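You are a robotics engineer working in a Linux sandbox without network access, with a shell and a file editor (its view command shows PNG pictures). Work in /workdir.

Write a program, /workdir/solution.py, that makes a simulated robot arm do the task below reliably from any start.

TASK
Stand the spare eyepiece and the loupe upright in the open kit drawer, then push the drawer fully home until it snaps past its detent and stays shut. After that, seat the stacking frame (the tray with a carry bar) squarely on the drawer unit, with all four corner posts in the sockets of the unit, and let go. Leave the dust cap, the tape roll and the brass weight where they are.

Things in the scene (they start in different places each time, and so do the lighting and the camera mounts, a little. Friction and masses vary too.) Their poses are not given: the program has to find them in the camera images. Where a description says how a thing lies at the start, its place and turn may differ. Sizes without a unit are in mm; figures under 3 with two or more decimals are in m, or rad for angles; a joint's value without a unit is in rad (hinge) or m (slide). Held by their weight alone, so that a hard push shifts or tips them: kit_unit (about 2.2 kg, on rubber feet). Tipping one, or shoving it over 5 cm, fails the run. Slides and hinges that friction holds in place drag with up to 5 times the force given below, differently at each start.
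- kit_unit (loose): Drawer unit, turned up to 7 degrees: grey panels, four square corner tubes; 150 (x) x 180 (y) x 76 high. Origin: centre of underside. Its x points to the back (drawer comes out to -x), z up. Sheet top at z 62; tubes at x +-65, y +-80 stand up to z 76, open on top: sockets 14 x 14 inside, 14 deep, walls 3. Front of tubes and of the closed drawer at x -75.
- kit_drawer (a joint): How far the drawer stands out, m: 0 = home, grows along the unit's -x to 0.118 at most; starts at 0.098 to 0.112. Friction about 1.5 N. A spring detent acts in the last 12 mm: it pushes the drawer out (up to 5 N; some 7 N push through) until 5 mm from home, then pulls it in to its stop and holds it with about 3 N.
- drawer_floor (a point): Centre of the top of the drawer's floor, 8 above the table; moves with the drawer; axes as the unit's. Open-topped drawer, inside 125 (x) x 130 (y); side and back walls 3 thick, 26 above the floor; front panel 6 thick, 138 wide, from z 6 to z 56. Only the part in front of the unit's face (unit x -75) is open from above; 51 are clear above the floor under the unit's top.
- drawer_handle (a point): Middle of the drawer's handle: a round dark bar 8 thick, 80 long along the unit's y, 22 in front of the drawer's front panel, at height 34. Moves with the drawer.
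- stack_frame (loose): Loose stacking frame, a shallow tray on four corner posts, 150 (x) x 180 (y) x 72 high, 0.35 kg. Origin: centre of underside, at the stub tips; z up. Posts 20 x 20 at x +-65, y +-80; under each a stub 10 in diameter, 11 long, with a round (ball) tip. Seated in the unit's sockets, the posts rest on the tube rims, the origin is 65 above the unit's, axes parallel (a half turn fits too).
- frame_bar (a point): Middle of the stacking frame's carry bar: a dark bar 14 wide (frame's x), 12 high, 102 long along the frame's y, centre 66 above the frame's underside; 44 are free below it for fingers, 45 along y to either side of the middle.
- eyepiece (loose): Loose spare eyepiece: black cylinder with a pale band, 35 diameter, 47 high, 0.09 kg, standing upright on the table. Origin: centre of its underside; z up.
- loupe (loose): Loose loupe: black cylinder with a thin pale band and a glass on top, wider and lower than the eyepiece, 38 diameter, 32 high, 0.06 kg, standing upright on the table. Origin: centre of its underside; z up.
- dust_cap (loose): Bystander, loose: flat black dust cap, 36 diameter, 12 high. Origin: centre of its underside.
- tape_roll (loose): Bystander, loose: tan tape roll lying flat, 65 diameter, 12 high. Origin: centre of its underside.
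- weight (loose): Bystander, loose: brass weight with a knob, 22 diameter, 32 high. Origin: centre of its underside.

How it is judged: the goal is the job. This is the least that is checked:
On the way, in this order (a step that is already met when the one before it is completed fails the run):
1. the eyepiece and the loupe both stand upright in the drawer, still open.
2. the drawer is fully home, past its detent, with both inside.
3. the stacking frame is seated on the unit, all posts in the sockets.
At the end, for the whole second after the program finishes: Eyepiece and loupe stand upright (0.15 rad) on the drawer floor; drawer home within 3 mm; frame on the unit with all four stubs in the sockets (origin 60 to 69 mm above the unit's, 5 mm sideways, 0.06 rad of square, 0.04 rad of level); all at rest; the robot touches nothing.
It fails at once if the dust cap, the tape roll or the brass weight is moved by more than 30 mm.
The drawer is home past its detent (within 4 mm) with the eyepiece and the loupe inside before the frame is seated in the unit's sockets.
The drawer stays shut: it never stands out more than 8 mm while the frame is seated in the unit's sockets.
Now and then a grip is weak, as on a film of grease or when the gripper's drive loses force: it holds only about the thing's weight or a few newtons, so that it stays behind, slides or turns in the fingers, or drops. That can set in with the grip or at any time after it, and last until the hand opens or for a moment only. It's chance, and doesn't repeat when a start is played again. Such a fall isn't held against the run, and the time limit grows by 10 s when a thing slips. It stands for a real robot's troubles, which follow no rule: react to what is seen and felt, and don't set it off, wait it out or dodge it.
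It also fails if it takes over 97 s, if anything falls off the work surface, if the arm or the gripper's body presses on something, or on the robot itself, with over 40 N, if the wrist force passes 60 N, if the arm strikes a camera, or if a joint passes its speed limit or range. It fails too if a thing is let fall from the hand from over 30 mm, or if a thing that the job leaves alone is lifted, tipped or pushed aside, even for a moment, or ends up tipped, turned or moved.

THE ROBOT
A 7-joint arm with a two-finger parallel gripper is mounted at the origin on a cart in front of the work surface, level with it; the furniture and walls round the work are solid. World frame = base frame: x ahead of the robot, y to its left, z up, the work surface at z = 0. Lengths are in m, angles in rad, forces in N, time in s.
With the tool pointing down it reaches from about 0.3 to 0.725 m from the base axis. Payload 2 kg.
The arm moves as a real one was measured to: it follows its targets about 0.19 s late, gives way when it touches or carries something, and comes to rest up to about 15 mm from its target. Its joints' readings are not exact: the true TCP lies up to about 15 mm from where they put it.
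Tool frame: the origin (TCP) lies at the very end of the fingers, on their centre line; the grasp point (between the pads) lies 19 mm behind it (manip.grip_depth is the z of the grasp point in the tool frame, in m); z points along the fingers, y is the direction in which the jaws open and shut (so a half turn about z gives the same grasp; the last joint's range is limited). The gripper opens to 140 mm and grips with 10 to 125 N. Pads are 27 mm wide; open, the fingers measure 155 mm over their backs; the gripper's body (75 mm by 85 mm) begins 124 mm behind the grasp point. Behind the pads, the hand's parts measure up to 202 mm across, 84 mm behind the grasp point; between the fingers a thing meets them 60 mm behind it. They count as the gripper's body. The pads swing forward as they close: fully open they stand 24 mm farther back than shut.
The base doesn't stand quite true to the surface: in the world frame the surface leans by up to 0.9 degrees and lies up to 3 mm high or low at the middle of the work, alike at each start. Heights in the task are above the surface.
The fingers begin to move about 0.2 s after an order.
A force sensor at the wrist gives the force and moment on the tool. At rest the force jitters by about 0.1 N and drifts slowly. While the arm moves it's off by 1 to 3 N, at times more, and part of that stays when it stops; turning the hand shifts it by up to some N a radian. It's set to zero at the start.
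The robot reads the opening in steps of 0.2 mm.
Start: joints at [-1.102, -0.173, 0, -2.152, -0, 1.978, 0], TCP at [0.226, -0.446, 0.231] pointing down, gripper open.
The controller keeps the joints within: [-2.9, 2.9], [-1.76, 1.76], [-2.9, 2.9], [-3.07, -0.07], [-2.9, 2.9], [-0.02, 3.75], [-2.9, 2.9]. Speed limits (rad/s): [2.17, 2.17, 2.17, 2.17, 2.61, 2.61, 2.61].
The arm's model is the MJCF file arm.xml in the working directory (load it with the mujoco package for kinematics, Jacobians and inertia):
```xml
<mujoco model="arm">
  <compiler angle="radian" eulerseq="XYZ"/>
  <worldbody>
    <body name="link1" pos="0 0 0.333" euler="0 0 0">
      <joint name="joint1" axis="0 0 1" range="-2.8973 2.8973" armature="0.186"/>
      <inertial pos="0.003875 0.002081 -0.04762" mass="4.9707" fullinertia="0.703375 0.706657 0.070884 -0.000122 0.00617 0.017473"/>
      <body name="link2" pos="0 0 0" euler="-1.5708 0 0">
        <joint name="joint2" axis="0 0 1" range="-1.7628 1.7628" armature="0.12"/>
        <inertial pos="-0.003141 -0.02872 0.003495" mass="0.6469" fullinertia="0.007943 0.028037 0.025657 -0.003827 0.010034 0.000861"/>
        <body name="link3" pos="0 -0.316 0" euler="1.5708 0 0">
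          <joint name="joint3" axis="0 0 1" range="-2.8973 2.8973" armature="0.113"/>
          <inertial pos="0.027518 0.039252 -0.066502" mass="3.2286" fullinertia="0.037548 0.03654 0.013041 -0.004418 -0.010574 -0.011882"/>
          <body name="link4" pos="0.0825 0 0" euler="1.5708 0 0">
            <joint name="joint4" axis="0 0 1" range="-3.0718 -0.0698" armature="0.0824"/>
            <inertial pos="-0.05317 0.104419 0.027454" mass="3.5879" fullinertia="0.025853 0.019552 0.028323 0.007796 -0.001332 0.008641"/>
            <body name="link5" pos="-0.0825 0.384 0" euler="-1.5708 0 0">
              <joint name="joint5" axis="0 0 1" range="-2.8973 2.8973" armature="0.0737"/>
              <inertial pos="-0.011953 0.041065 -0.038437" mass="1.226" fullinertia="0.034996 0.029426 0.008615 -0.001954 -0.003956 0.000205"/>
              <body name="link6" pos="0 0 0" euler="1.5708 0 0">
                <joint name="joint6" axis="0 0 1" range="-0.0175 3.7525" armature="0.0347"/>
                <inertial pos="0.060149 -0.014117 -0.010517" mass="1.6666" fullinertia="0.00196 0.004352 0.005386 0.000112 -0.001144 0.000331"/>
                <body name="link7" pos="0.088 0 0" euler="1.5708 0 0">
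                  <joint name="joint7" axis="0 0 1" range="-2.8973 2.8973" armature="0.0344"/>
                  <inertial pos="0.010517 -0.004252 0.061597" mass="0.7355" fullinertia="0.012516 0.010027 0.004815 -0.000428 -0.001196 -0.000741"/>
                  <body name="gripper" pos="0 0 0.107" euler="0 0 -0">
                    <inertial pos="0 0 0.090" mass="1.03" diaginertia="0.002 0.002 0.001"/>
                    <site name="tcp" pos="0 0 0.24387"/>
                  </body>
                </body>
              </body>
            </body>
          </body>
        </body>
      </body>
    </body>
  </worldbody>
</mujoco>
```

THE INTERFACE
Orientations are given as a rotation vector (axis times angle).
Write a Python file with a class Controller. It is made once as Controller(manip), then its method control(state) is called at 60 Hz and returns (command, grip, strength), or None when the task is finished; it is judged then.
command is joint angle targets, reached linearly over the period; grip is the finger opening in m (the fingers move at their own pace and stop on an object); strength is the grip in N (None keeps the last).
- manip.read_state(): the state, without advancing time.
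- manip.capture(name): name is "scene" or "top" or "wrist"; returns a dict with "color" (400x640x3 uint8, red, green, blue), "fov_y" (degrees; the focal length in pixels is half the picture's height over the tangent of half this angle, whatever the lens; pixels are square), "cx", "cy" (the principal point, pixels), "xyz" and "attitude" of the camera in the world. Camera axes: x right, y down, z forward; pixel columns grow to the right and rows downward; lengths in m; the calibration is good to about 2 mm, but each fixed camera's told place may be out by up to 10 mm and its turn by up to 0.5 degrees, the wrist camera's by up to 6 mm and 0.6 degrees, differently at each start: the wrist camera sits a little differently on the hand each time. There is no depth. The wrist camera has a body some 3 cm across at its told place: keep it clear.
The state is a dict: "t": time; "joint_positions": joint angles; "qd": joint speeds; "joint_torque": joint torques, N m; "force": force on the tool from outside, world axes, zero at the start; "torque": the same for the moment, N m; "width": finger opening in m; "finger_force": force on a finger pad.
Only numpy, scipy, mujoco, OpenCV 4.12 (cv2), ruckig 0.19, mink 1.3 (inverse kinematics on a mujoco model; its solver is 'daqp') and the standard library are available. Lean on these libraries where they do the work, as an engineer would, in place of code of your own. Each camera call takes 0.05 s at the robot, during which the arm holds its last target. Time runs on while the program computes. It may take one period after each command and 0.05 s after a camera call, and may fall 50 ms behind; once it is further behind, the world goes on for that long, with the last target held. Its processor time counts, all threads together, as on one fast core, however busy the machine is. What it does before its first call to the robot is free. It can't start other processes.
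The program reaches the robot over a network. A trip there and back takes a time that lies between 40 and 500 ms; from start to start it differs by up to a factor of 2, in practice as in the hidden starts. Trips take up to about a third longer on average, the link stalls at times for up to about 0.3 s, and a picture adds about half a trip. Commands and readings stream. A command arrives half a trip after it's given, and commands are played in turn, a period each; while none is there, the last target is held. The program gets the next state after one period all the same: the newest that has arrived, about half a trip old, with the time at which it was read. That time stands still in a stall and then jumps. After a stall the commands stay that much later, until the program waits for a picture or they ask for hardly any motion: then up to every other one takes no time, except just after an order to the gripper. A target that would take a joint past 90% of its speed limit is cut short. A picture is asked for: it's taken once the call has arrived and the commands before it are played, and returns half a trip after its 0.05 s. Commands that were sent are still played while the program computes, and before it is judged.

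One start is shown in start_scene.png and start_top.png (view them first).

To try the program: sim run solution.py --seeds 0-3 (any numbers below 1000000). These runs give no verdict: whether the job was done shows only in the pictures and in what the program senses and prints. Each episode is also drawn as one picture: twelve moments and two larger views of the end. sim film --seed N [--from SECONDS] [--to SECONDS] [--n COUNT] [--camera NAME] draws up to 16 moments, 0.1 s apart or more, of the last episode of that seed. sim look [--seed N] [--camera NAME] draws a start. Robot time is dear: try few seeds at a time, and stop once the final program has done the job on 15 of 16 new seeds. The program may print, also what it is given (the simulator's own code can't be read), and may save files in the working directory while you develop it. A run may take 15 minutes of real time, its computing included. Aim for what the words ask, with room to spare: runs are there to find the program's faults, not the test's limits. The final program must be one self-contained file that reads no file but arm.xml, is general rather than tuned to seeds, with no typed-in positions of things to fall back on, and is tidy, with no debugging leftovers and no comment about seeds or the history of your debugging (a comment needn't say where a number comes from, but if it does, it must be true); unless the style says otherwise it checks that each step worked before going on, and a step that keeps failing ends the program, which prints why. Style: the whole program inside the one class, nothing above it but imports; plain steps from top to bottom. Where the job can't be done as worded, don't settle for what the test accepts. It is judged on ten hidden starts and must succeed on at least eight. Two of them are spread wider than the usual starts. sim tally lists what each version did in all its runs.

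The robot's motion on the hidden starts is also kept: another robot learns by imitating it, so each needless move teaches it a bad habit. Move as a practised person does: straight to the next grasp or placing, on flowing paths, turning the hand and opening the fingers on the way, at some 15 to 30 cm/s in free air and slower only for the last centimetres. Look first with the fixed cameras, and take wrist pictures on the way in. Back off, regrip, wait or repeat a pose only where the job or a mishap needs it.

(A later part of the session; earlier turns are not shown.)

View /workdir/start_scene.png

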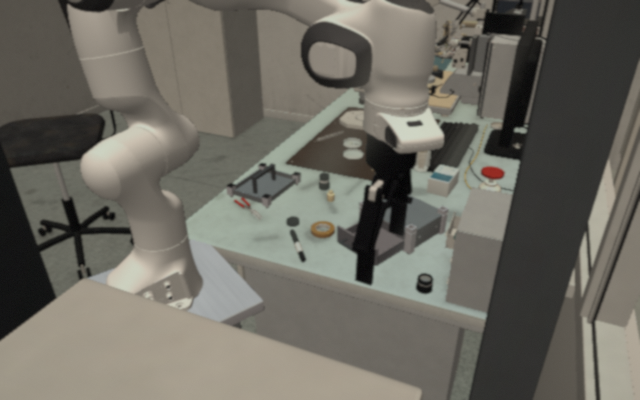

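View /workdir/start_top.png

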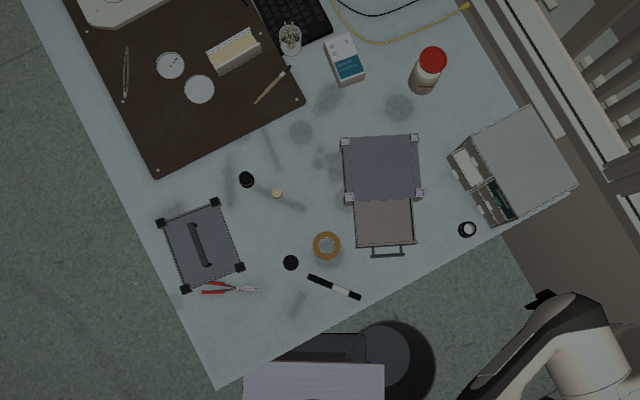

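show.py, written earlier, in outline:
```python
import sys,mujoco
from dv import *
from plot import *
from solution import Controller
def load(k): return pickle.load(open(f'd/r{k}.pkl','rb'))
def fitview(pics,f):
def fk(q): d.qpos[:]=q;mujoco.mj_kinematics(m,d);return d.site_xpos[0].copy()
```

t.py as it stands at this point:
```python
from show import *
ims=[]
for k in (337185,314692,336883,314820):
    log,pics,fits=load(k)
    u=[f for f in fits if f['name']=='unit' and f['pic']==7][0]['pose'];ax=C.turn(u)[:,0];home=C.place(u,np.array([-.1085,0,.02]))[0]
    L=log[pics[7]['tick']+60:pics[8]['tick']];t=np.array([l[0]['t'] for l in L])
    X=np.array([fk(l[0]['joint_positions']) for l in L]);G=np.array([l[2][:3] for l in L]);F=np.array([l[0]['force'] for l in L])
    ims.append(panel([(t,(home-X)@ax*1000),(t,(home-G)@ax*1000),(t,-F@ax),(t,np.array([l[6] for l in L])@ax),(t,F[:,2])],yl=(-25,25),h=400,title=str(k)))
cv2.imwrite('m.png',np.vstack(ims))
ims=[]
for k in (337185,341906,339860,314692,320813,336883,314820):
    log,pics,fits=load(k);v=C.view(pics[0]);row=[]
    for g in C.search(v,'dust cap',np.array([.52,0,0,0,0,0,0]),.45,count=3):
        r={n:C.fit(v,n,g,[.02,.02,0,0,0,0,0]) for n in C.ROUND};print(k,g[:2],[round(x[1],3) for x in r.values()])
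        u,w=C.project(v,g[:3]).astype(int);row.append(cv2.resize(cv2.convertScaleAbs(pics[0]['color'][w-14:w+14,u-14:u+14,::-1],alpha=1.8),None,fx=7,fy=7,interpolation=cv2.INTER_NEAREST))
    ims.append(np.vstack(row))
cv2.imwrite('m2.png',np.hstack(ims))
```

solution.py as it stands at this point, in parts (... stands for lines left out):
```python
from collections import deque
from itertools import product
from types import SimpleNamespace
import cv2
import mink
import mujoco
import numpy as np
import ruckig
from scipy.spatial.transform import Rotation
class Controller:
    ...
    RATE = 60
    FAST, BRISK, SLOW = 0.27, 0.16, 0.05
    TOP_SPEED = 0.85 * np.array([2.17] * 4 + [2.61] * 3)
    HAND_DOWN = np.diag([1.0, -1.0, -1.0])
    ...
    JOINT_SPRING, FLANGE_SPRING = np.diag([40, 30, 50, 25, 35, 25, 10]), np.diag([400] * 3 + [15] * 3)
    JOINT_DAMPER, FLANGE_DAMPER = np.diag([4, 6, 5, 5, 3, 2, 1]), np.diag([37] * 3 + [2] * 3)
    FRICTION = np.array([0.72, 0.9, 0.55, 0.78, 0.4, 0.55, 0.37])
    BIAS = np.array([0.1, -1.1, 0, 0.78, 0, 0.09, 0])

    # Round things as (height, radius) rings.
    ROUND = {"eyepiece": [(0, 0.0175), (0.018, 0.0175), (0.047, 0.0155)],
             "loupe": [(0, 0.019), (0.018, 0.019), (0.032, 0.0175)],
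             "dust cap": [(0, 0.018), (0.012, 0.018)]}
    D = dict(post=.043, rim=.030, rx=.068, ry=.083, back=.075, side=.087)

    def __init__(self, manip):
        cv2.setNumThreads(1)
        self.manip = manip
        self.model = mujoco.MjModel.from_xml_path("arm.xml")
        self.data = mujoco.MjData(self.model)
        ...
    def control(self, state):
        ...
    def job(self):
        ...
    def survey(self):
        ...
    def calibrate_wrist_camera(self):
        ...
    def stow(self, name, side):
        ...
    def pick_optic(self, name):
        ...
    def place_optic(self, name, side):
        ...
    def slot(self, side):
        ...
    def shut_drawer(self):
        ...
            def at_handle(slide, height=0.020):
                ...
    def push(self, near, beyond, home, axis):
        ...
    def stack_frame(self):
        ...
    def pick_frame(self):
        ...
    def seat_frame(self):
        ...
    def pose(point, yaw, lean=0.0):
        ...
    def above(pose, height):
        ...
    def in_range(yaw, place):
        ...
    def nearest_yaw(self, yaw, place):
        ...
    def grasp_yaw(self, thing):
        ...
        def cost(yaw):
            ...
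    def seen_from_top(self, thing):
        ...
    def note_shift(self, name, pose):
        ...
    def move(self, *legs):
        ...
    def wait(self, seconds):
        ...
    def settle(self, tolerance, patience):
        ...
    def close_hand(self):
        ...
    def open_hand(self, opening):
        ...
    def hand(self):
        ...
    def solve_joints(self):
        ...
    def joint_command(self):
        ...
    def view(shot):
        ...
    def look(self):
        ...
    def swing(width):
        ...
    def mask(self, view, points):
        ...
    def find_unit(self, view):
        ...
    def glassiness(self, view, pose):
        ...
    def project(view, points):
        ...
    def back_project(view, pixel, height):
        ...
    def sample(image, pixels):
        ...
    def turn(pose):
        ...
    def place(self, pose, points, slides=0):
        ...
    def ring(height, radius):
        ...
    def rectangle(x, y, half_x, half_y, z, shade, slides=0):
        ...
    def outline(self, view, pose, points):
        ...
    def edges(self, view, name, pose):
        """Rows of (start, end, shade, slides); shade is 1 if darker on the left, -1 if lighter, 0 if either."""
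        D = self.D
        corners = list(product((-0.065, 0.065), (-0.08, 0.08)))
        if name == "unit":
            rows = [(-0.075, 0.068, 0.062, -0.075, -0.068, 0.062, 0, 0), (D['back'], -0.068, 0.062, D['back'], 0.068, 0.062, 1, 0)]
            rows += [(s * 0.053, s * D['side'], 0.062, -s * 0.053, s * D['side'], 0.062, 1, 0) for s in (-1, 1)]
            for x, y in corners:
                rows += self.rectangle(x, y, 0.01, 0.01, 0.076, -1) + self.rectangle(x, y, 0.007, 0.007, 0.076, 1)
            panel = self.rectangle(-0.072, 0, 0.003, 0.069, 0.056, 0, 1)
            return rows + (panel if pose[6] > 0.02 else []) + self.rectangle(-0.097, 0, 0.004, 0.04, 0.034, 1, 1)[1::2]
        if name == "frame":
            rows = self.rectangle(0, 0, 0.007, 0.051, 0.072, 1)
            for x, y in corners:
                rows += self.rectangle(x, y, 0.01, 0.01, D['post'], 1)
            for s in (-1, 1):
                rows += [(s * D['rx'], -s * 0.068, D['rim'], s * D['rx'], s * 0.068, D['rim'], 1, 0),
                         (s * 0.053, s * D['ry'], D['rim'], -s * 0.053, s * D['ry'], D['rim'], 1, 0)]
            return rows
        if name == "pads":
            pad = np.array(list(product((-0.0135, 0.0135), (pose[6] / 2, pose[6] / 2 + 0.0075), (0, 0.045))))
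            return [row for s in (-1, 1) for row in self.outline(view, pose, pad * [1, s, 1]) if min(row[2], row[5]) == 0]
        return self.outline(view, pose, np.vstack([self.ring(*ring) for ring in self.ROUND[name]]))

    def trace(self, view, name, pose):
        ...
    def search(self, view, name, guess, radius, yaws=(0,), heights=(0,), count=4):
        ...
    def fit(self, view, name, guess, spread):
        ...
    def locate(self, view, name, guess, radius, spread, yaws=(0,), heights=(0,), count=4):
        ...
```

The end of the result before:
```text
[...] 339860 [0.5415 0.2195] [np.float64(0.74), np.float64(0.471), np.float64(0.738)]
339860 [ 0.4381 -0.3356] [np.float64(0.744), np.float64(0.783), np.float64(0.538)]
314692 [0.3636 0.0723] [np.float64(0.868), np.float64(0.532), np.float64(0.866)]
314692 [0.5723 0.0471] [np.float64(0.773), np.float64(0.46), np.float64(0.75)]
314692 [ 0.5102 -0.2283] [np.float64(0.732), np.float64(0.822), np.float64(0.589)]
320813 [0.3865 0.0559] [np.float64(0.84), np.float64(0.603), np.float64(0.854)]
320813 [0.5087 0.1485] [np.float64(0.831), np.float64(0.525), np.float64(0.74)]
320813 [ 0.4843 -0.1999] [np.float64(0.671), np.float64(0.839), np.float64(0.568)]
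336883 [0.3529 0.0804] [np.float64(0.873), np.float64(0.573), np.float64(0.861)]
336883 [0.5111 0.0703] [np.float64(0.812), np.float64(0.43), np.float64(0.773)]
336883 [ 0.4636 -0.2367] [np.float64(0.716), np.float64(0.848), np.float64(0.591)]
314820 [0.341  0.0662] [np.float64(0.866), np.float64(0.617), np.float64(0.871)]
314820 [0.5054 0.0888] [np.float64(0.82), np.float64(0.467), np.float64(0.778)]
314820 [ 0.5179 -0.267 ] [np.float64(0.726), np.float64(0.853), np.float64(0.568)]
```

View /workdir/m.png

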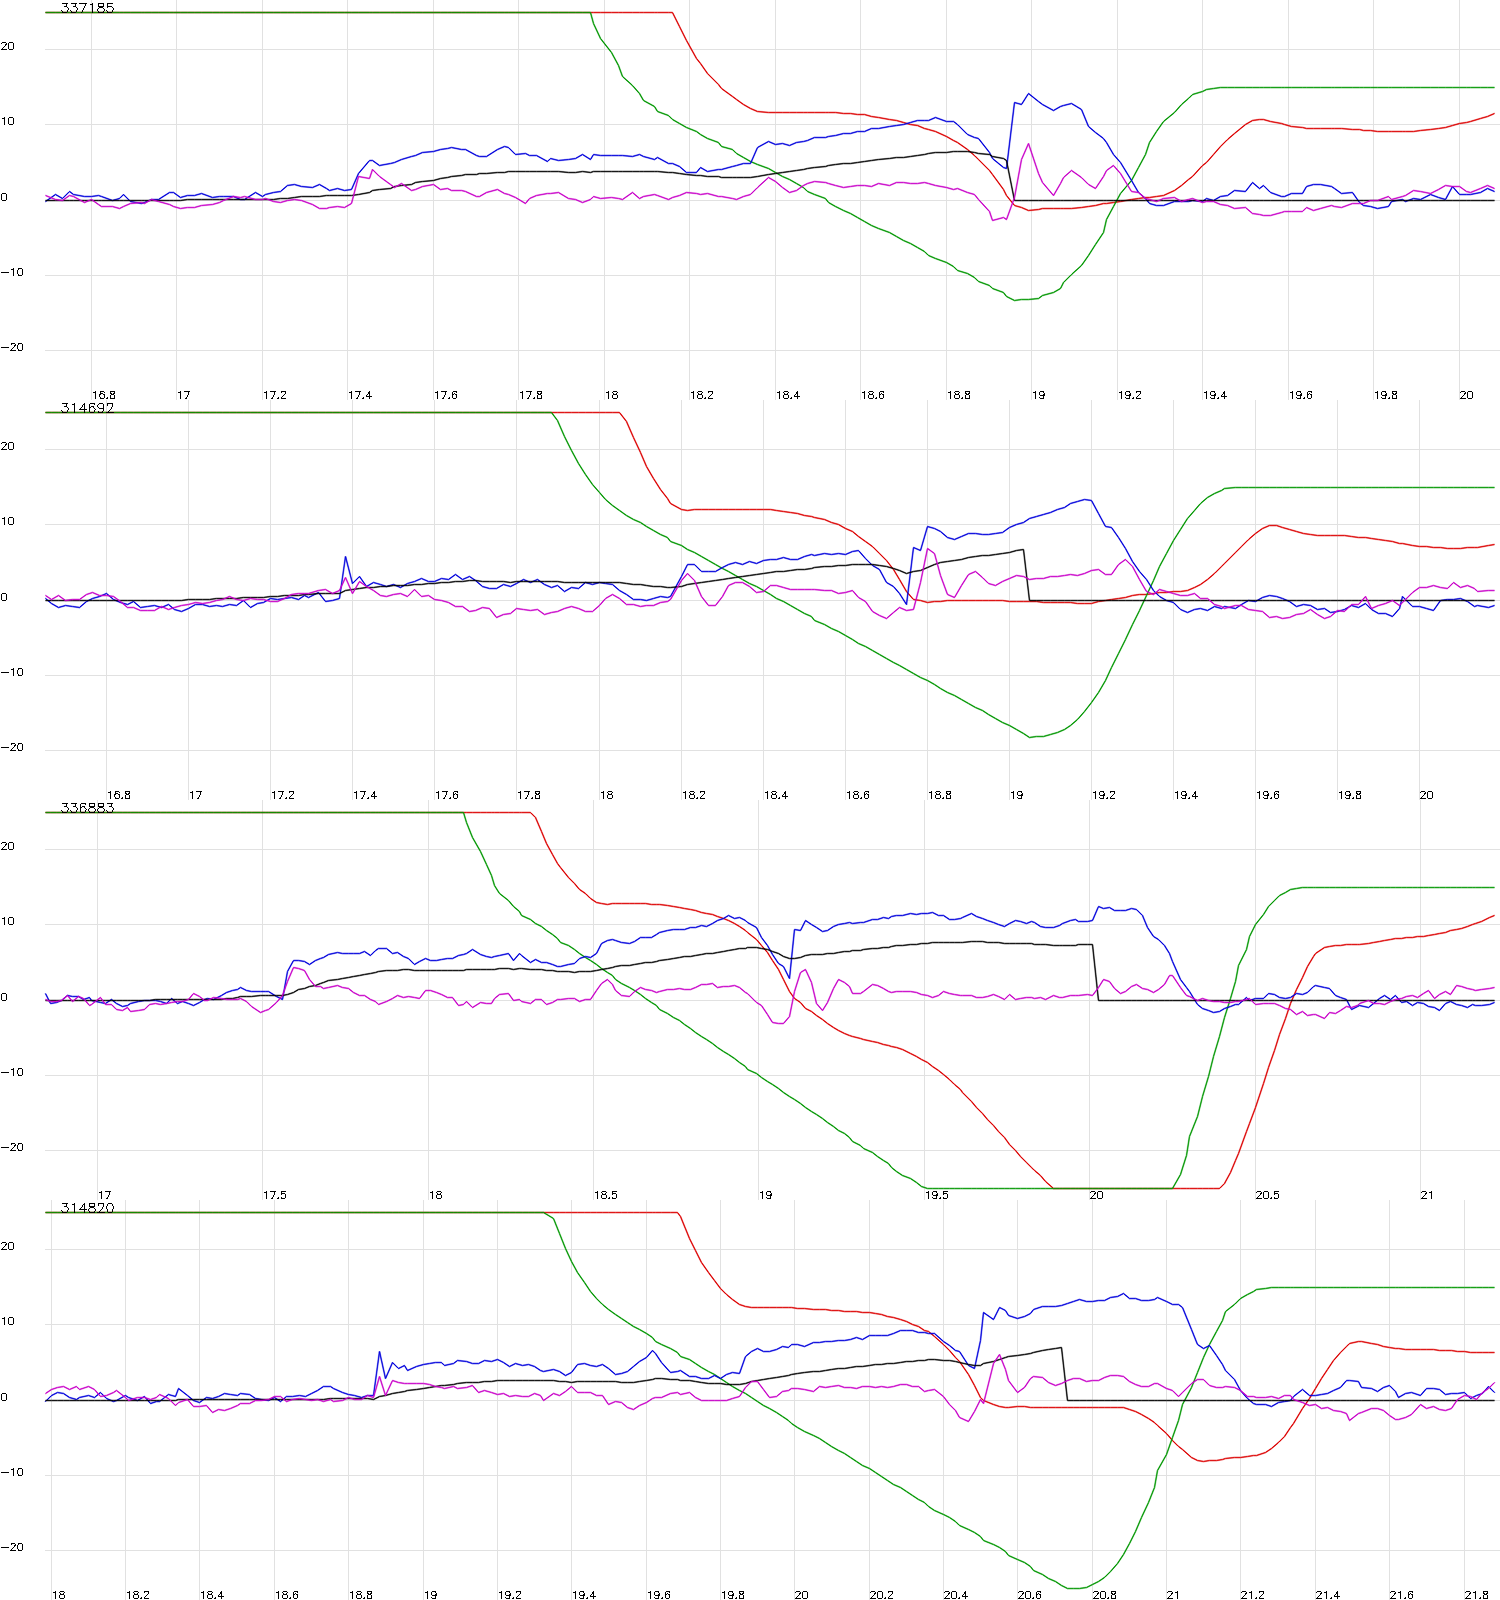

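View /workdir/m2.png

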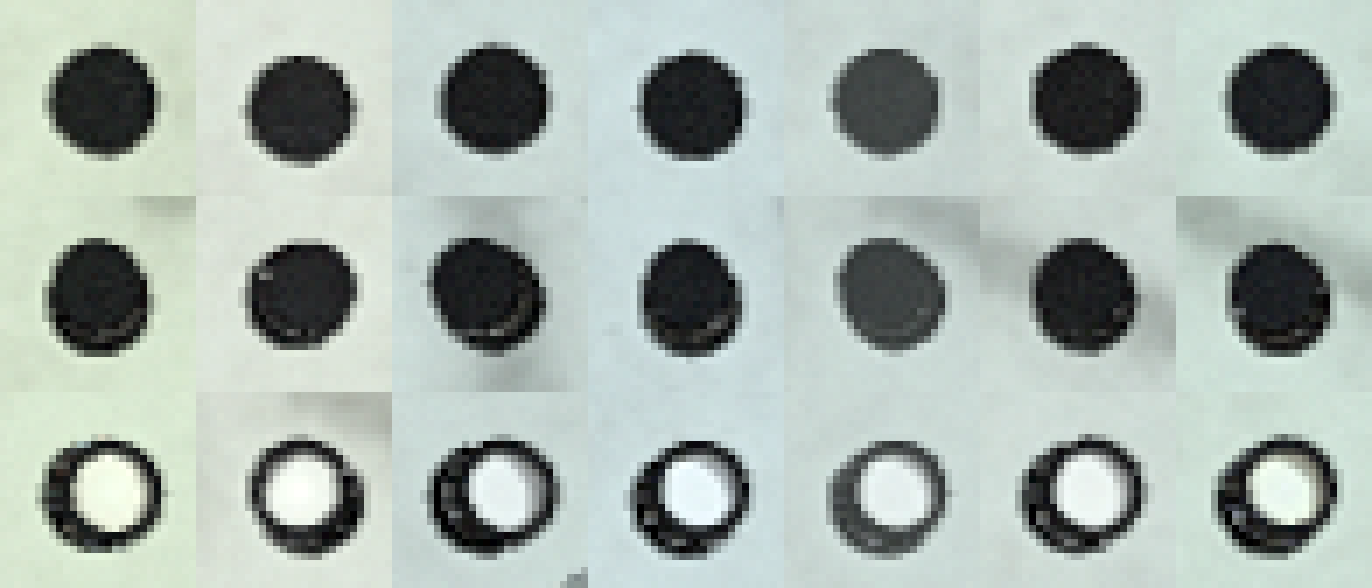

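```bash
cd /workdir; cat > t.py <<'E'
from show import *
import scipy.optimize as so
keys=(337185,341906,339860,314692,320813,336883,314820)
R_={k:load(k) for k in keys}
# radial profile of optics: fit base/top circles in floor pictures with z known from unit
data={'eyepiece':[],'loupe':[]}
for k,(log,pics,fits) in R_.items():
    for i,f in enumerate(fits):
        if f['name'] in data and f['score']>.5 and not(k in(341906,339860) and f['name']=='eyepiece'):
            placed=fits[i-1]['name']=='unit' and fits[i-1]['pic']==f['pic']
            p=f['pose'].copy()
            if placed: p[2]=f['guess'][2]; p[3:5]=fits[i-1]['pose'][3:5]
            data[f['name']].append((fitview(pics,f),p,placed,k))
def prof(v,p,z,r):
    a=np.linspace(0,2*np.pi,48,endpoint=False);return a
for n,H in(('eyepiece',.047),('loupe',.032)):
  best=[]
  for rb in np.array([-.001,-.0005,0])+C.ROUND[n][0][1]:
   for zs in (.012,.018,.024):
    for rt in (.014,.015,.016,.0165,.017,.0175,.018):
     for h in (H,H-.003):
      C.ROUND=dict(C.ROUND);old=C.ROUND[n];C.ROUND[n]=[(0,rb),(zs,rb),(h,rt)]
      best.append((np.mean([C.fit(v,n,p,[.01,.01,0,0,0,0,0])[1] for v,p,pl,k in data[n] if pl]),rb,zs,rt,h));C.ROUND[n]=old
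  best.sort(reverse=True);print(n,np.array(best[:5]))
  _,rb,zs,rt,h=best[0];C.ROUND[n]=[(0,rb),(zs,rb),(h,rt)]
  for v,p,pl,k in data[n]:
      q,s=C.fit(v,n,p,[.01,.01,.02,0,0,0,0]);print(k,pl,q[:3],round(q[2]-p[2],4),round(s,2))
# unit / frame dims
for key,vals,n in(('side',np.arange(.085,.0905,.001),'unit'),('back',np.arange(.072,.0765,.001),'unit'),('post',np.arange(.038,.049,.001),'frame'),('rim',np.arange(.022,.044,.003),'frame'),('rx',np.arange(.066,.071,.0005),'frame'),('ry',np.arange(.081,.086,.0005),'frame')):
    S=[]
    F=[(fitview(p,f),f) for _,p,fs in R_.values() for f in fs if f['name']==n and f['pic']>1 and f['score']>.45]
    for x in vals:
        C.D[key]=x;S.append(np.mean([C.fit(v,n,f['pose'],[.01,.01,.01,.02,.02,.02,.003*(n=='unit')])[1] for v,f in F]))
    C.D[key]=vals[np.argmax(S)];print(key,C.D[key],np.array(S))
for k,(log,pics,fits) in R_.items(): print(k,[f['pose'][:5] for f in fits if f['name']=='frame' and f['pic']==9])
log,pics=pickle.load(open('d/dyn.pkl','rb'))
z=lambda im:cv2.resize((255*(im[...,::-1]/255.)**.6).astype(np.uint8),None,fx=7,fy=7,interpolation=cv2.INTER_CUBIC)
cv2.imwrite('m.png',np.hstack([z(pics[8]['color'][150:220,30:120]),z(pics[6]['color'][195:265,30:120])]))
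E
python t.py
```

View /workdir/m.png

```text
eyepiece [[0.8576 0.0175 0.018  0.015  0.044 ]
 [0.8295 0.0175 0.012  0.015  0.044 ]
 [0.8239 0.0175 0.024  0.015  0.044 ]
 [0.8066 0.017  0.024  0.015  0.047 ]
 [0.7958 0.0175 0.018  0.015  0.047 ]]
337185 False [0.5785 0.0228 0.0051] 0.0039 0.83
337185 True [ 0.5481 -0.1376  0.0204] 0.0015 0.82
314692 False [0.5834 0.0425 0.0046] 0.005 0.83
314692 True [ 0.5306 -0.0827  0.017 ] -0.0005 0.89
320813 False [0.5233 0.1447 0.0041] 0.0045 0.84
336883 False [0.5235 0.0643 0.0056] 0.0036 0.77
336883 True [ 0.5778 -0.1197  0.0179] -0.0004 0.87
314820 False [0.5161 0.0903 0.0067] 0.0049 0.75
314820 True [ 0.5527 -0.1106  0.0177] -0.0005 0.86
loupe [[0.816  0.019  0.012  0.0175 0.029 ]
 [0.8124 0.019  0.012  0.017  0.032 ]
 [0.7942 0.019  0.018  0.017  0.032 ]
 [0.7862 0.019  0.018  0.0175 0.029 ]
 [0.7793 0.019  0.012  0.0175 0.032 ]]
337185 False [ 0.3926 -0.2016  0.0103] 0.0068 0.79
337185 True [ 0.5557 -0.2006  0.0218] 0.0019 0.77
341906 False [0.5206 0.1479 0.006 ] 0.0045 0.82
339860 False [ 0.4516 -0.3491  0.0118] 0.0071 0.77
339860 True [ 0.5485 -0.1432  0.0205] 0.0017 0.84
314692 False [ 0.5188 -0.2371  0.0086] 0.0059 0.86
314692 True [ 0.5282 -0.142   0.0181] -0.001 0.81
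320813 False [ 0.4906 -0.207   0.0081] 0.0059 0.85
320813 True [ 0.5255 -0.1216  0.0202] 0.0019 0.85
336883 False [ 0.4689 -0.2438  0.0085] 0.0065 0.81
336883 True [ 0.5751 -0.1839  0.0204] 0.0011 0.83
314820 False [ 0.5235 -0.2682  0.008 ] 0.0057 0.85
314820 True [ 0.5591 -0.1784  0.0204] 0.0011 0.84
side 0.08600000000000001 [0.5769 0.6297 0.5993 0.5723 0.568  0.5775]
back 0.075 [0.575  0.5753 0.5948 0.6297 0.5897]
post 0.038 [0.5363 0.5292 0.517  0.5097 0.5047 0.5056 0.505  0.5049 0.5009 0.511  0.5242 0.5345]
rim 0.033999999999999996 [0.5202 0.4972 0.4986 0.5429 0.5512 0.5427 0.5052 0.4902]
rx 0.068 [0.4893 0.5102 0.525  0.5345 0.5512 0.5474 0.5249 0.5081 0.4948 0.4886]
ry 0.084 [0.5807 0.55   0.5389 0.5446 0.5512 0.5835 0.5918 0.568  0.5483 0.5387]
337185 [array([0.5186, 0.2279, 0.0078, 0.0146, 0.0308])]
341906 []
339860 []
314692 [array([ 0.48  ,  0.2072, -0.0017,  0.004 ,  0.002 ])]
320813 []
336883 []
314820 [array([0.4495, 0.2339, 0.0051, 0.0153, 0.017 ])]
```

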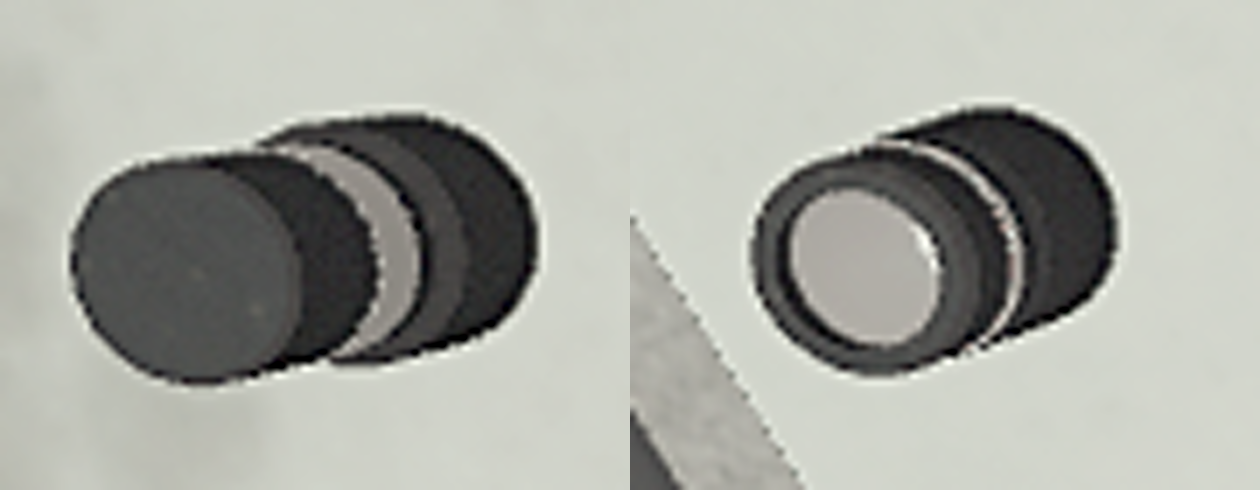

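```bash
cd /workdir; sed -i "s/rows = self.rectangle(0, 0, 0.007, 0.051, 0.072, 1)/rows = self.rectangle(0, 0, 0.007, 0.051, D['bar'], 1)/; s/D = dict(post=.043, rim=.030, rx=.068, ry=.083, back=.075, side=.087)/D = dict(post=.042, rim=.034, rx=.068, ry=.083, back=.075, side=.086, bar=.072)/" solution.py; cat > t.py <<'E'
from show import *
from itertools import product
keys=(337185,314692,314820)
R_={k:load(k) for k in keys}
F=[(fitview(p,f),f) for _,p,fs in R_.values() for f in fs if f['name']=='frame' and f['pic']>1]
res=[]
for post,rim,r,bar in product((.040,.042,.044),(.026,.030,.034,.038),(.0025,.003,.0035,.004,.005),(.068,.070,.072)):
    C.D.update(post=post,rim=rim,rx=.065+r,ry=.08+r,bar=bar)
    res.append((np.mean([C.fit(v,'frame',f['pose'],[.01,.01,.01,.02,.02,.02,0])[1] for v,f in F]),post,rim,r,bar))
res.sort(reverse=True);print(np.array(res[:12]))
_,post,rim,r,bar=res[0];C.D.update(post=post,rim=rim,rx=.065+r,ry=.08+r,bar=bar);ims=[]
for v,f in F:
    p,s=C.fit(v,'frame',f['pose'],[.01,.01,.01,.02,.02,.02,0]);print(f['pic'],p,s,p-f['pose']);ims.append(draw(C,v,[('frame',p)],3,(170,80,440,330)))
cv2.imwrite('m.png',np.vstack([np.hstack(ims[0:2]),np.hstack(ims[4:6])]))
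E
python t.py
```

View /workdir/m.png

```text
[[0.6119 0.044  0.034  0.004  0.072 ]
 [0.6099 0.044  0.03   0.005  0.072 ]
 [0.6023 0.044  0.034  0.004  0.07  ]
 [0.5987 0.044  0.03   0.005  0.07  ]
 [0.5961 0.044  0.034  0.004  0.068 ]
 [0.5956 0.042  0.034  0.004  0.072 ]
 [0.5947 0.04   0.03   0.004  0.07  ]
 [0.5934 0.044  0.03   0.005  0.068 ]
 [0.593  0.042  0.03   0.005  0.072 ]
 [0.5924 0.04   0.03   0.004  0.072 ]
 [0.5894 0.04   0.026  0.005  0.068 ]
 [0.5891 0.042  0.034  0.0035 0.072 ]]
9 [ 0.5194  0.2292  0.0056 -0.0107  0.0215  2.08    0.    ] 0.7049414426501132 [ 0.0008  0.0013 -0.0022 -0.0253 -0.0094 -0.002   0.    ]
10 [ 0.6672 -0.1129  0.1078  0.0118 -0.012   0.122   0.    ] 0.5846007059534277 [-0.0001  0.0001 -0.0006  0.0042  0.0008  0.0002  0.    ]
11 [ 0.6756 -0.1588  0.0745 -0.0297 -0.0105  0.1113  0.0002] 0.5969775842880716 [-0.0005 -0.0013 -0.002  -0.0261  0.0106  0.0004  0.    ]
9 [ 0.4795  0.2053 -0.0046 -0.008   0.0167  0.4004  0.    ] 0.49972426317154484 [-0.0006 -0.002  -0.003  -0.012   0.0146  0.0001  0.    ]
10 [ 0.6527 -0.0837  0.1113  0.0112 -0.0167 -0.057   0.    ] 0.4177731816013553 [ 0.0006 -0.0036 -0.0059 -0.0338 -0.0051 -0.0017  0.    ]
11 [ 0.653  -0.1258  0.0731 -0.0272 -0.0119 -0.0503 -0.0003] 0.6859163329170934 [-0.0005 -0.0011 -0.003  -0.0266  0.0069  0.001   0.    ]
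9 [0.4495 0.2344 0.0052 0.0081 0.0173 3.1111 0.    ] 0.7091119169899592 [-0.0001  0.0004  0.0002 -0.0072  0.0003  0.0005  0.    ]
10 [ 0.6814 -0.0903  0.112  -0.0055 -0.0071  0.0673  0.    ] 0.6363150958387713 [-0.     -0.0004 -0.0017 -0.0087  0.0012  0.0003  0.    ]
11 [ 0.6891 -0.1399  0.0735 -0.0282 -0.0042  0.0653 -0.0004] 0.6716943863026 [-0.0004 -0.0012 -0.0025 -0.026   0.0089  0.0008  0.    ]
```

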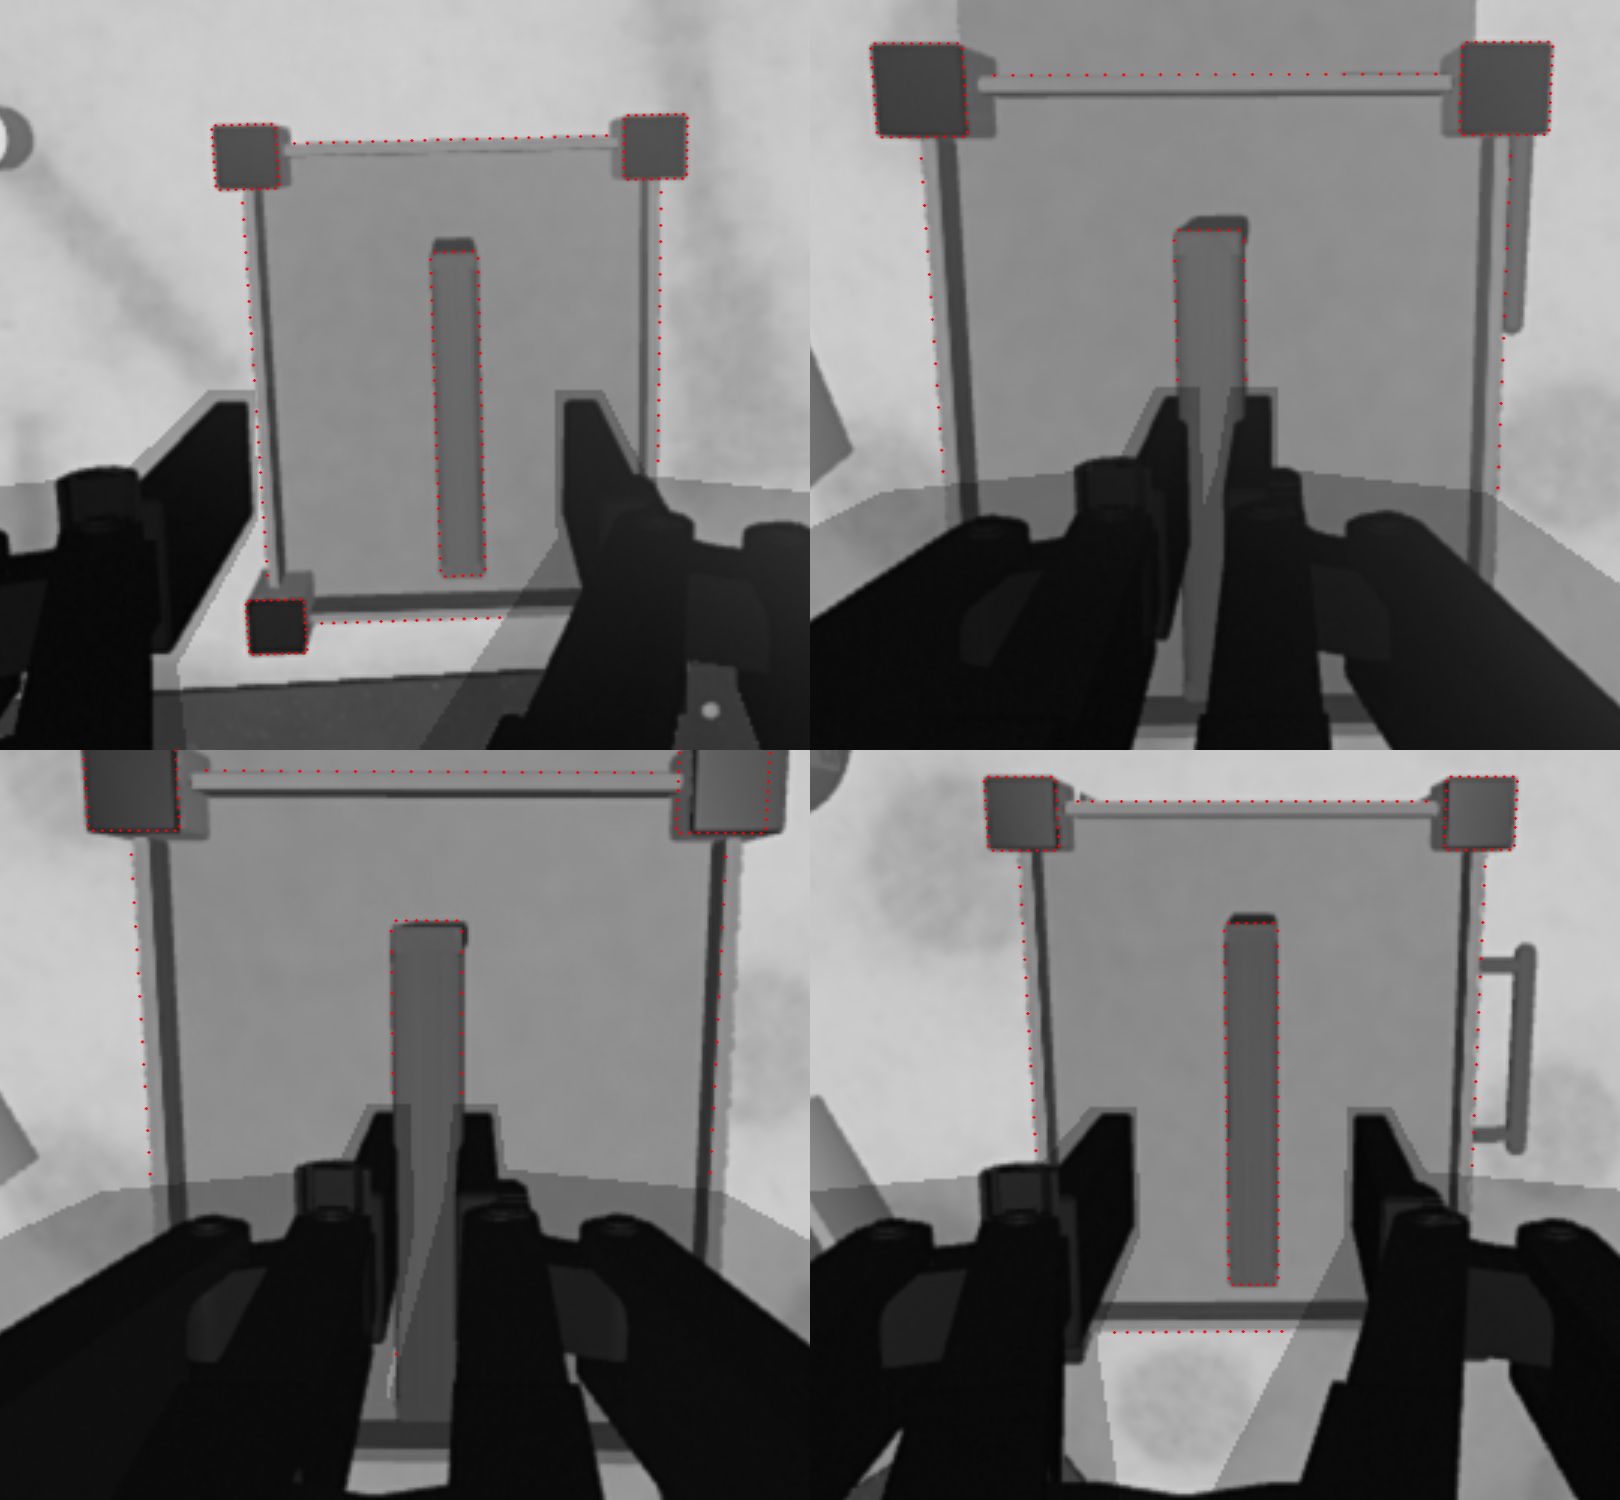

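```bash
cd /workdir; cat > t.py <<'E'
from show import *
import glob
C.ROUND={"eyepiece":[(0,.0175),(.018,.0175),(.046,.0148)],"loupe":[(0,.019),(.012,.019),(.031,.0172)],"dust cap":[(0,.018),(.012,.018)]}
keys=(337185,341906,339860,314692,320813,336883,314820)
for k in keys:
    log,pics,fits=load(k)
    for f in fits:
        if f['name']=='eyepiece':
            v=fitview(pics,f);print(k,f['pic'],[np.round(np.r_[C.fit(v,n,f['pose'],[.01,.01,.006,0,0,0,0])][[2,7]] if 0 else np.hstack(C.fit(v,n,f['pose'],[.01,.01,.006,0,0,0,0]))[[2,7]],3) for n in C.ROUND])
base=load(337185)[1][0]
tops=[load(k)[1][0] for k in keys]+[dict(base,color=cv2.imread(f'pics/look_{i}.png')[...,::-1].copy()) for i in [2]+list(range(11,25))]
for p in tops:
    v=C.view(p);out=[]
    for g in C.search(v,'dust cap',np.array([.52,0,0,0,0,0,0]),.45,count=5):
        r={n:C.fit(v,n,g,[.02,.02,0,0,0,0,0]) for n in C.ROUND}
        if max(x[1] for x in r.values())<.5: continue
        gl=C.glassiness(v,r['loupe'][0])
        if gl>.2: out.append(f"L {r['loupe'][1]:.2f} {gl:.2f}");continue
        c=C.project(v,r['dust cap'][0][:3]+[0,0,.006]);rad=.018*v.focal/1.37
        a=np.linspace(0,6.28,48);P=c+np.linspace(.3,.74,6)[:,None,None]*rad*np.c_[np.cos(a),np.sin(a)]
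        s=C.sample(v.grey,P)
        out.append(f"{g[:2].round(2)} e{r['eyepiece'][1]:.2f} c{r['dust cap'][1]:.2f} d{r['eyepiece'][1]-r['dust cap'][1]:+.2f} band{np.percentile(s,97)-np.median(s):.3f}")
    print(' | '.join(out))
E
python t.py
```

```text
337185 5 [array([0.004, 0.803]), array([-0.005,  0.727]), array([0.004, 0.623])]
337185 7 [array([0.016, 0.699]), array([0.01 , 0.613]), array([0.018, 0.583])]
341906 2 [array([0.007, 0.608]), array([-0.006,  0.608]), array([0.007, 0.869])]
341906 4 [array([0.016, 0.549]), array([0.007, 0.502]), array([0.017, 0.868])]
339860 5 [array([0.009, 0.645]), array([-0.005,  0.607]), array([0.009, 0.876])]
314692 5 [array([0.003, 0.813]), array([-0.009,  0.805]), array([0.003, 0.666])]
314692 7 [array([0.014, 0.744]), array([0.007, 0.621]), array([0.016, 0.623])]
320813 5 [array([0.003, 0.821]), array([-0.008,  0.763]), array([0.002, 0.644])]
336883 5 [array([0.004, 0.747]), array([-0.006,  0.72 ]), array([0.004, 0.651])]
336883 7 [array([0.015, 0.658]), array([0.009, 0.616]), array([0.017, 0.63 ])]
314820 5 [array([0.005, 0.726]), array([-0.005,  0.717]), array([0.003, 0.64 ])]
314820 7 [array([0.015, 0.722]), array([0.008, 0.619]), array([0.017, 0.627])]
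[0.39 0.07] e0.86 c0.85 d+0.01 band0.015 | [0.56 0.04] e0.84 c0.74 d+0.09 band0.054 | L 0.84 0.84
[0.35 0.07] e0.87 c0.87 d-0.01 band0.017 | [ 0.46 -0.18] e0.85 c0.84 d+0.01 band0.052 | L 0.87 0.83
[0.35 0.1 ] e0.88 c0.83 d+0.05 band0.015 | [0.54 0.22] e0.81 c0.74 d+0.08 band0.116 | L 0.84 0.82
[0.36 0.07] e0.87 c0.87 d+0.00 band0.013 | [0.57 0.05] e0.83 c0.75 d+0.08 band0.111 | L 0.85 0.83
[0.39 0.06] e0.83 c0.85 d-0.02 band0.011 | [0.51 0.15] e0.86 c0.74 d+0.12 band0.036 | L 0.85 0.69
[0.35 0.08] e0.87 c0.86 d+0.01 band0.021 | [0.51 0.07] e0.84 c0.77 d+0.07 band0.040 | L 0.87 0.82
[0.34 0.07] e0.87 c0.87 d-0.00 band0.016 | [0.51 0.09] e0.85 c0.78 d+0.07 band0.066 | L 0.88 0.81
[0.38 0.05] e0.86 c0.81 d+0.05 band0.019 | [ 0.42 -0.24] e0.77 c0.76 d+0.01 band0.151 | L 0.75 0.76
[0.39 0.07] e0.88 c0.83 d+0.05 band0.013 | [ 0.48 -0.33] e0.70 c0.67 d+0.03 band0.072 | L 0.82 0.86
[0.38 0.12] e0.85 c0.81 d+0.04 band0.010 | [ 0.51 -0.18] e0.76 c0.68 d+0.09 band0.080 | L 0.78 0.71
[0.31 0.09] e0.83 c0.86 d-0.04 band0.015 | [ 0.38 -0.18] e0.80 c0.79 d+0.01 band0.089 | L 0.83 0.84
[0.33 0.09] e0.86 c0.77 d+0.09 band0.014 | [ 0.42 -0.14] e0.79 c0.73 d+0.07 band0.034 | L 0.81 0.84
[0.37 0.05] e0.82 c0.84 d-0.03 band0.009 | [ 0.43 -0.21] e0.82 c0.81 d+0.01 band0.049 | L 0.79 0.73
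[0.35 0.05] e0.81 c0.86 d-0.05 band0.012 | [ 0.49 -0.23] e0.76 c0.71 d+0.05 band0.096 | L 0.83 0.84
[0.35 0.11] e0.77 c0.84 d-0.07 band0.011 | [ 0.42 -0.31] e0.77 c0.68 d+0.09 band0.057 | L 0.80 0.71
[0.37 0.06] e0.89 c0.84 d+0.05 band0.014 | [ 0.5  -0.29] e0.69 c0.63 d+0.06 band0.102 | L 0.77 0.81
[0.33 0.07] e0.84 c0.86 d-0.02 band0.010 | [ 0.4  -0.23] e0.85 c0.78 d+0.08 band0.057 | L 0.86 0.74
[0.36 0.09] e0.87 c0.82 d+0.05 band0.014 | [0.44 0.05] e0.78 c0.70 d+0.08 band0.049 | L 0.79 0.80
[0.39 0.12] e0.84 c0.82 d+0.02 band0.011 | [0.53 0.09] e0.82 c0.72 d+0.10 band0.060 | L 0.74 0.80
[0.31 0.09] e0.85 c0.83 d+0.02 band0.011 | [0.63 0.1 ] e0.78 c0.66 d+0.12 band0.237 | L 0.83 0.58
[0.37 0.14] e0.85 c0.83 d+0.02 band0.009 | [ 0.42 -0.29] e0.75 c0.69 d+0.07 band0.059 | L 0.82 0.70
[0.35 0.07] e0.88 c0.81 d+0.07 band0.017 | [ 0.4  -0.23] e0.75 c0.75 d+0.01 band0.077 | L 0.78 0.81
```

```bash
cd /workdir; cat > t.py <<'E'
from show import *
from scipy.signal import savgol_filter as sg
keys=(337185,341906,339860,314692,320813,336883,314820)
rows=[]
for k in keys:
    log,pics,fits=load(k);V=np.array([l[0]['qd'] for l in log]);A=sg(V,7,2,deriv=1,delta=1/60,axis=0);t=np.array([l[0]['t'] for l in log])
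    st=pics[1]['st'];d.qpos[:]=st['joint_positions'];d.qvel[:]=0;mujoco.mj_forward(m,d)
    J=np.zeros((6,7));mujoco.mj_jacBody(m,d,J[:3],J[3:],8);K=C.JOINT_SPRING+J.T@C.FLANGE_SPRING@J
    off=st['joint_torque']-d.qfrc_bias-K@(np.array([-1.102,-.173,0,-2.152,0,1.978,0])*0+log[0][0]['joint_positions']-d.qpos)
    R1=[]
    for i in range(5,len(log)-5):
        st=log[i][0]
        if t[i+4]-t[i-4]>.16 or np.diff(t[i-4:i+4]).min()<=0 or st['finger_force']>0 or np.abs(st['force']).max()>3.5: continue
        d.qpos[:]=st['joint_positions'];d.qvel[:]=V[i];mujoco.mj_forward(m,d);M=np.zeros(7);mujoco.mj_mulM(m,d,M,A[i])
        R1.append(np.r_[V[i],st['joint_torque']-d.qfrc_bias-M,d.qfrc_bias])
    R1=np.array(R1);rows.append(R1)
    print(k,'+',np.array([np.median(R1[R1[:,j]>.02,7+j]) for j in (0,1,3,5,6)]).round(2),'-',np.array([np.median(R1[R1[:,j]<-.02,7+j]) for j in (0,1,3,5,6)]).round(2),off.round(2),np.median([l[5] for l in log],0).round(2))
X=np.vstack(rows)
cv2.imwrite('m.png',np.vstack([np.hstack([panel([(X[:,j].clip(-.5,.5),X[:,7+j])],w=700,h=220,dots=True,title=str(j+1),yl=(-3,2.5)),panel([(X[X[:,j]*s>.01,14+j],X[X[:,j]*s>.01,7+j]) for s in(1,-1)] if j!=4 else [(X[:,j],X[:,j])],w=700,h=220,dots=True,yl=(-3,2.5))]) for j in range(7)]))
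E
python t.py 2>&1 | grep -v Warn
```

View /workdir/m.png

```text
337185 + [1.23 0.14 1.6  0.63 0.41] - [-0.43 -2.21 -0.28 -0.55 -0.43] [ 0.23 -0.4   0.21 -0.    0.02 -0.07 -0.01] [ 0.18 -0.12  0.11  0.   -0.    0.04  0.01]
341906 + [1.02 0.16 1.61 0.65 0.41] - [-0.59 -1.93 -0.25 -0.52 -0.43] [ 0.21 -0.38  0.24  0.02  0.03 -0.05 -0.03] [ 0.08  0.07  0.03 -0.04 -0.06  0.06  0.01]
339860 + [1.04 0.03 1.54 0.67 0.41] - [-0.46 -1.94 -0.24 -0.51 -0.4 ] [ 0.21 -0.4   0.24 -0.01  0.02 -0.02 -0.04] [ 0.   -0.06  0.01  0.    0.01  0.1   0.05]
314692 + [1.17 0.09 1.59 0.64 0.4 ] - [-0.39 -2.15 -0.28 -0.52 -0.41] [ 0.23 -0.42  0.26  0.04  0.   -0.05  0.01] [ 0.14 -0.14  0.01  0.15 -0.03  0.06  0.05]
320813 + [1.13 0.12 1.57 0.62 0.4 ] - [-0.53 -2.04 -0.25 -0.52 -0.4 ] [ 0.24 -0.38  0.23  0.01  0.03 -0.07 -0.04] [ 0.   -0.09 -0.16  0.03 -0.01  0.05  0.05]
336883 + [1.11 0.11 1.57 0.64 0.41] - [-0.37 -2.26 -0.29 -0.51 -0.39] [ 0.21 -0.39  0.23  0.02  0.04 -0.04  0.02] [ 0.07 -0.26  0.    0.11 -0.04  0.1   0.03]
314820 + [1.21 0.15 1.59 0.62 0.4 ] - [-0.36 -2.18 -0.25 -0.52 -0.45] [ 0.22 -0.37  0.24  0.01  0.03 -0.07 -0.03] [ 0.15 -0.08  0.1   0.02  0.01  0.03  0.05]
```

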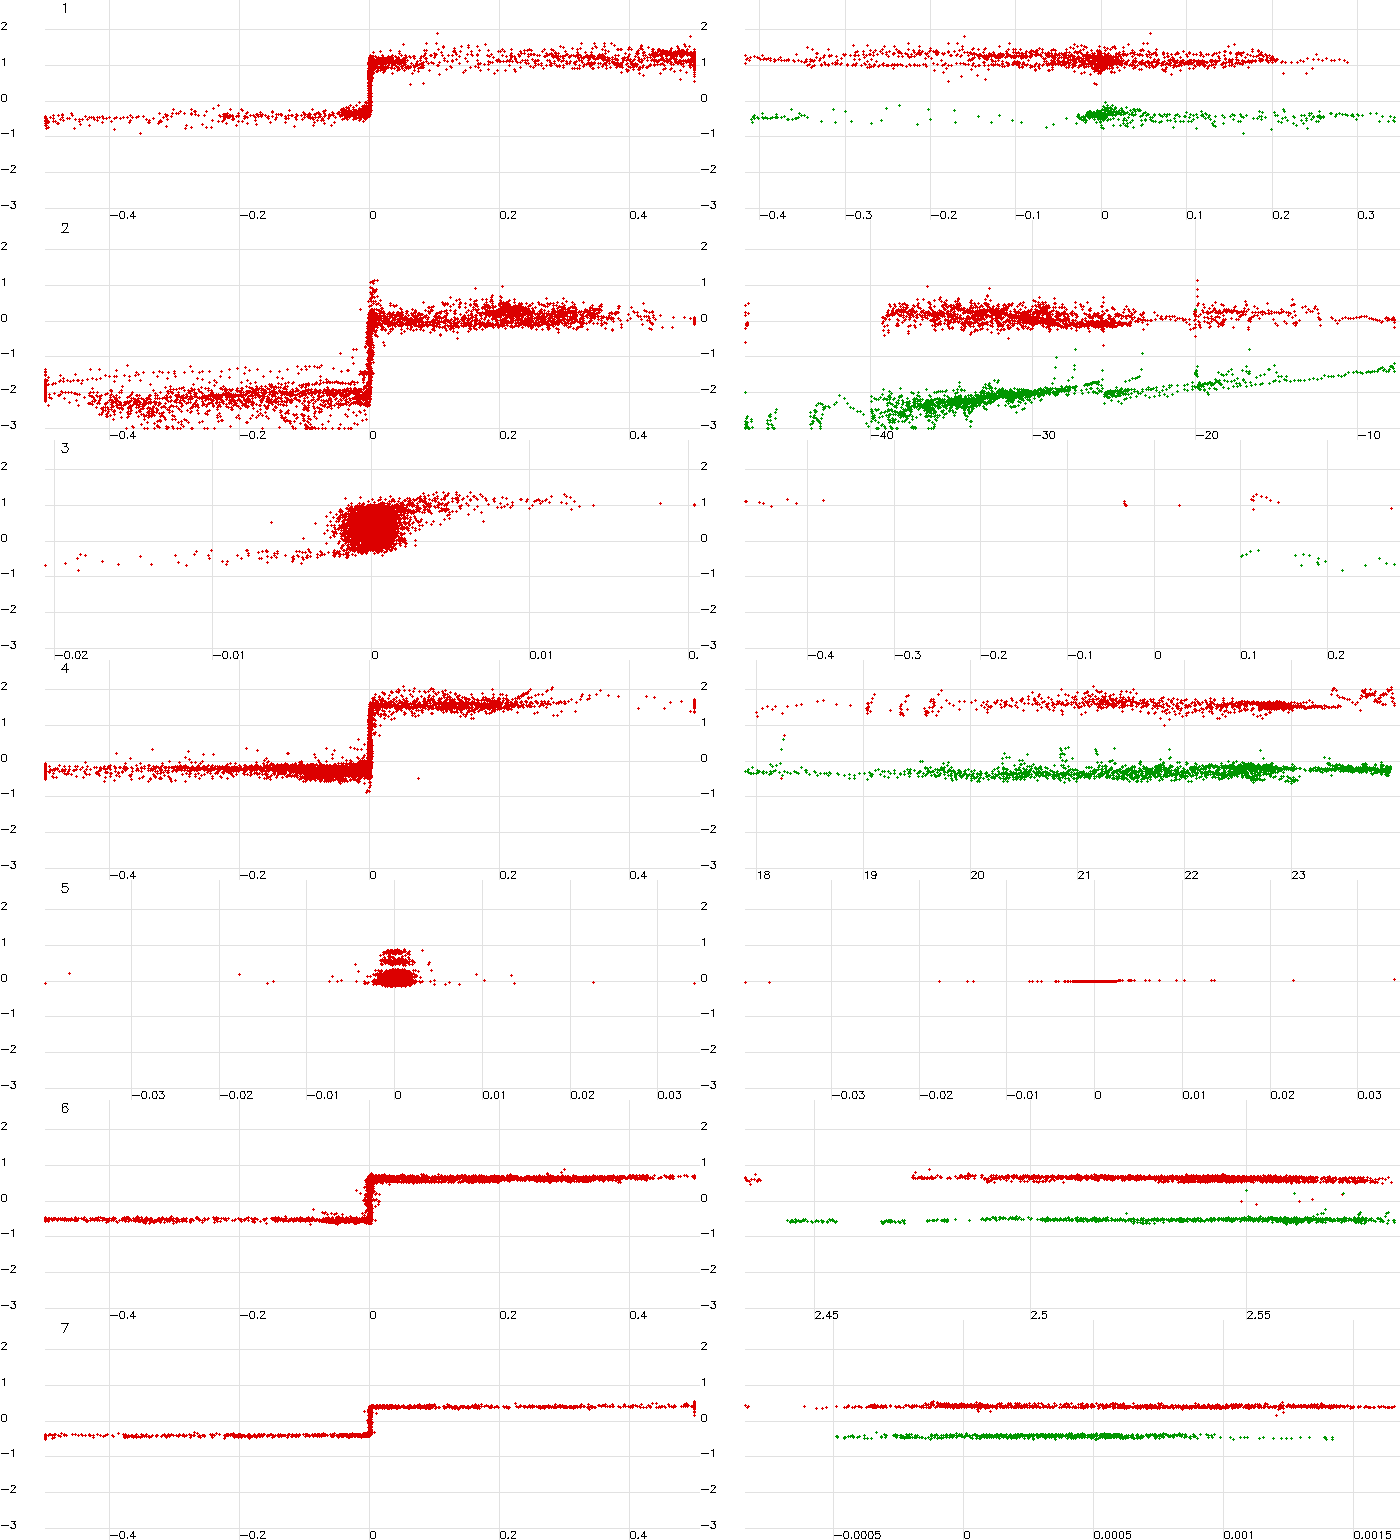

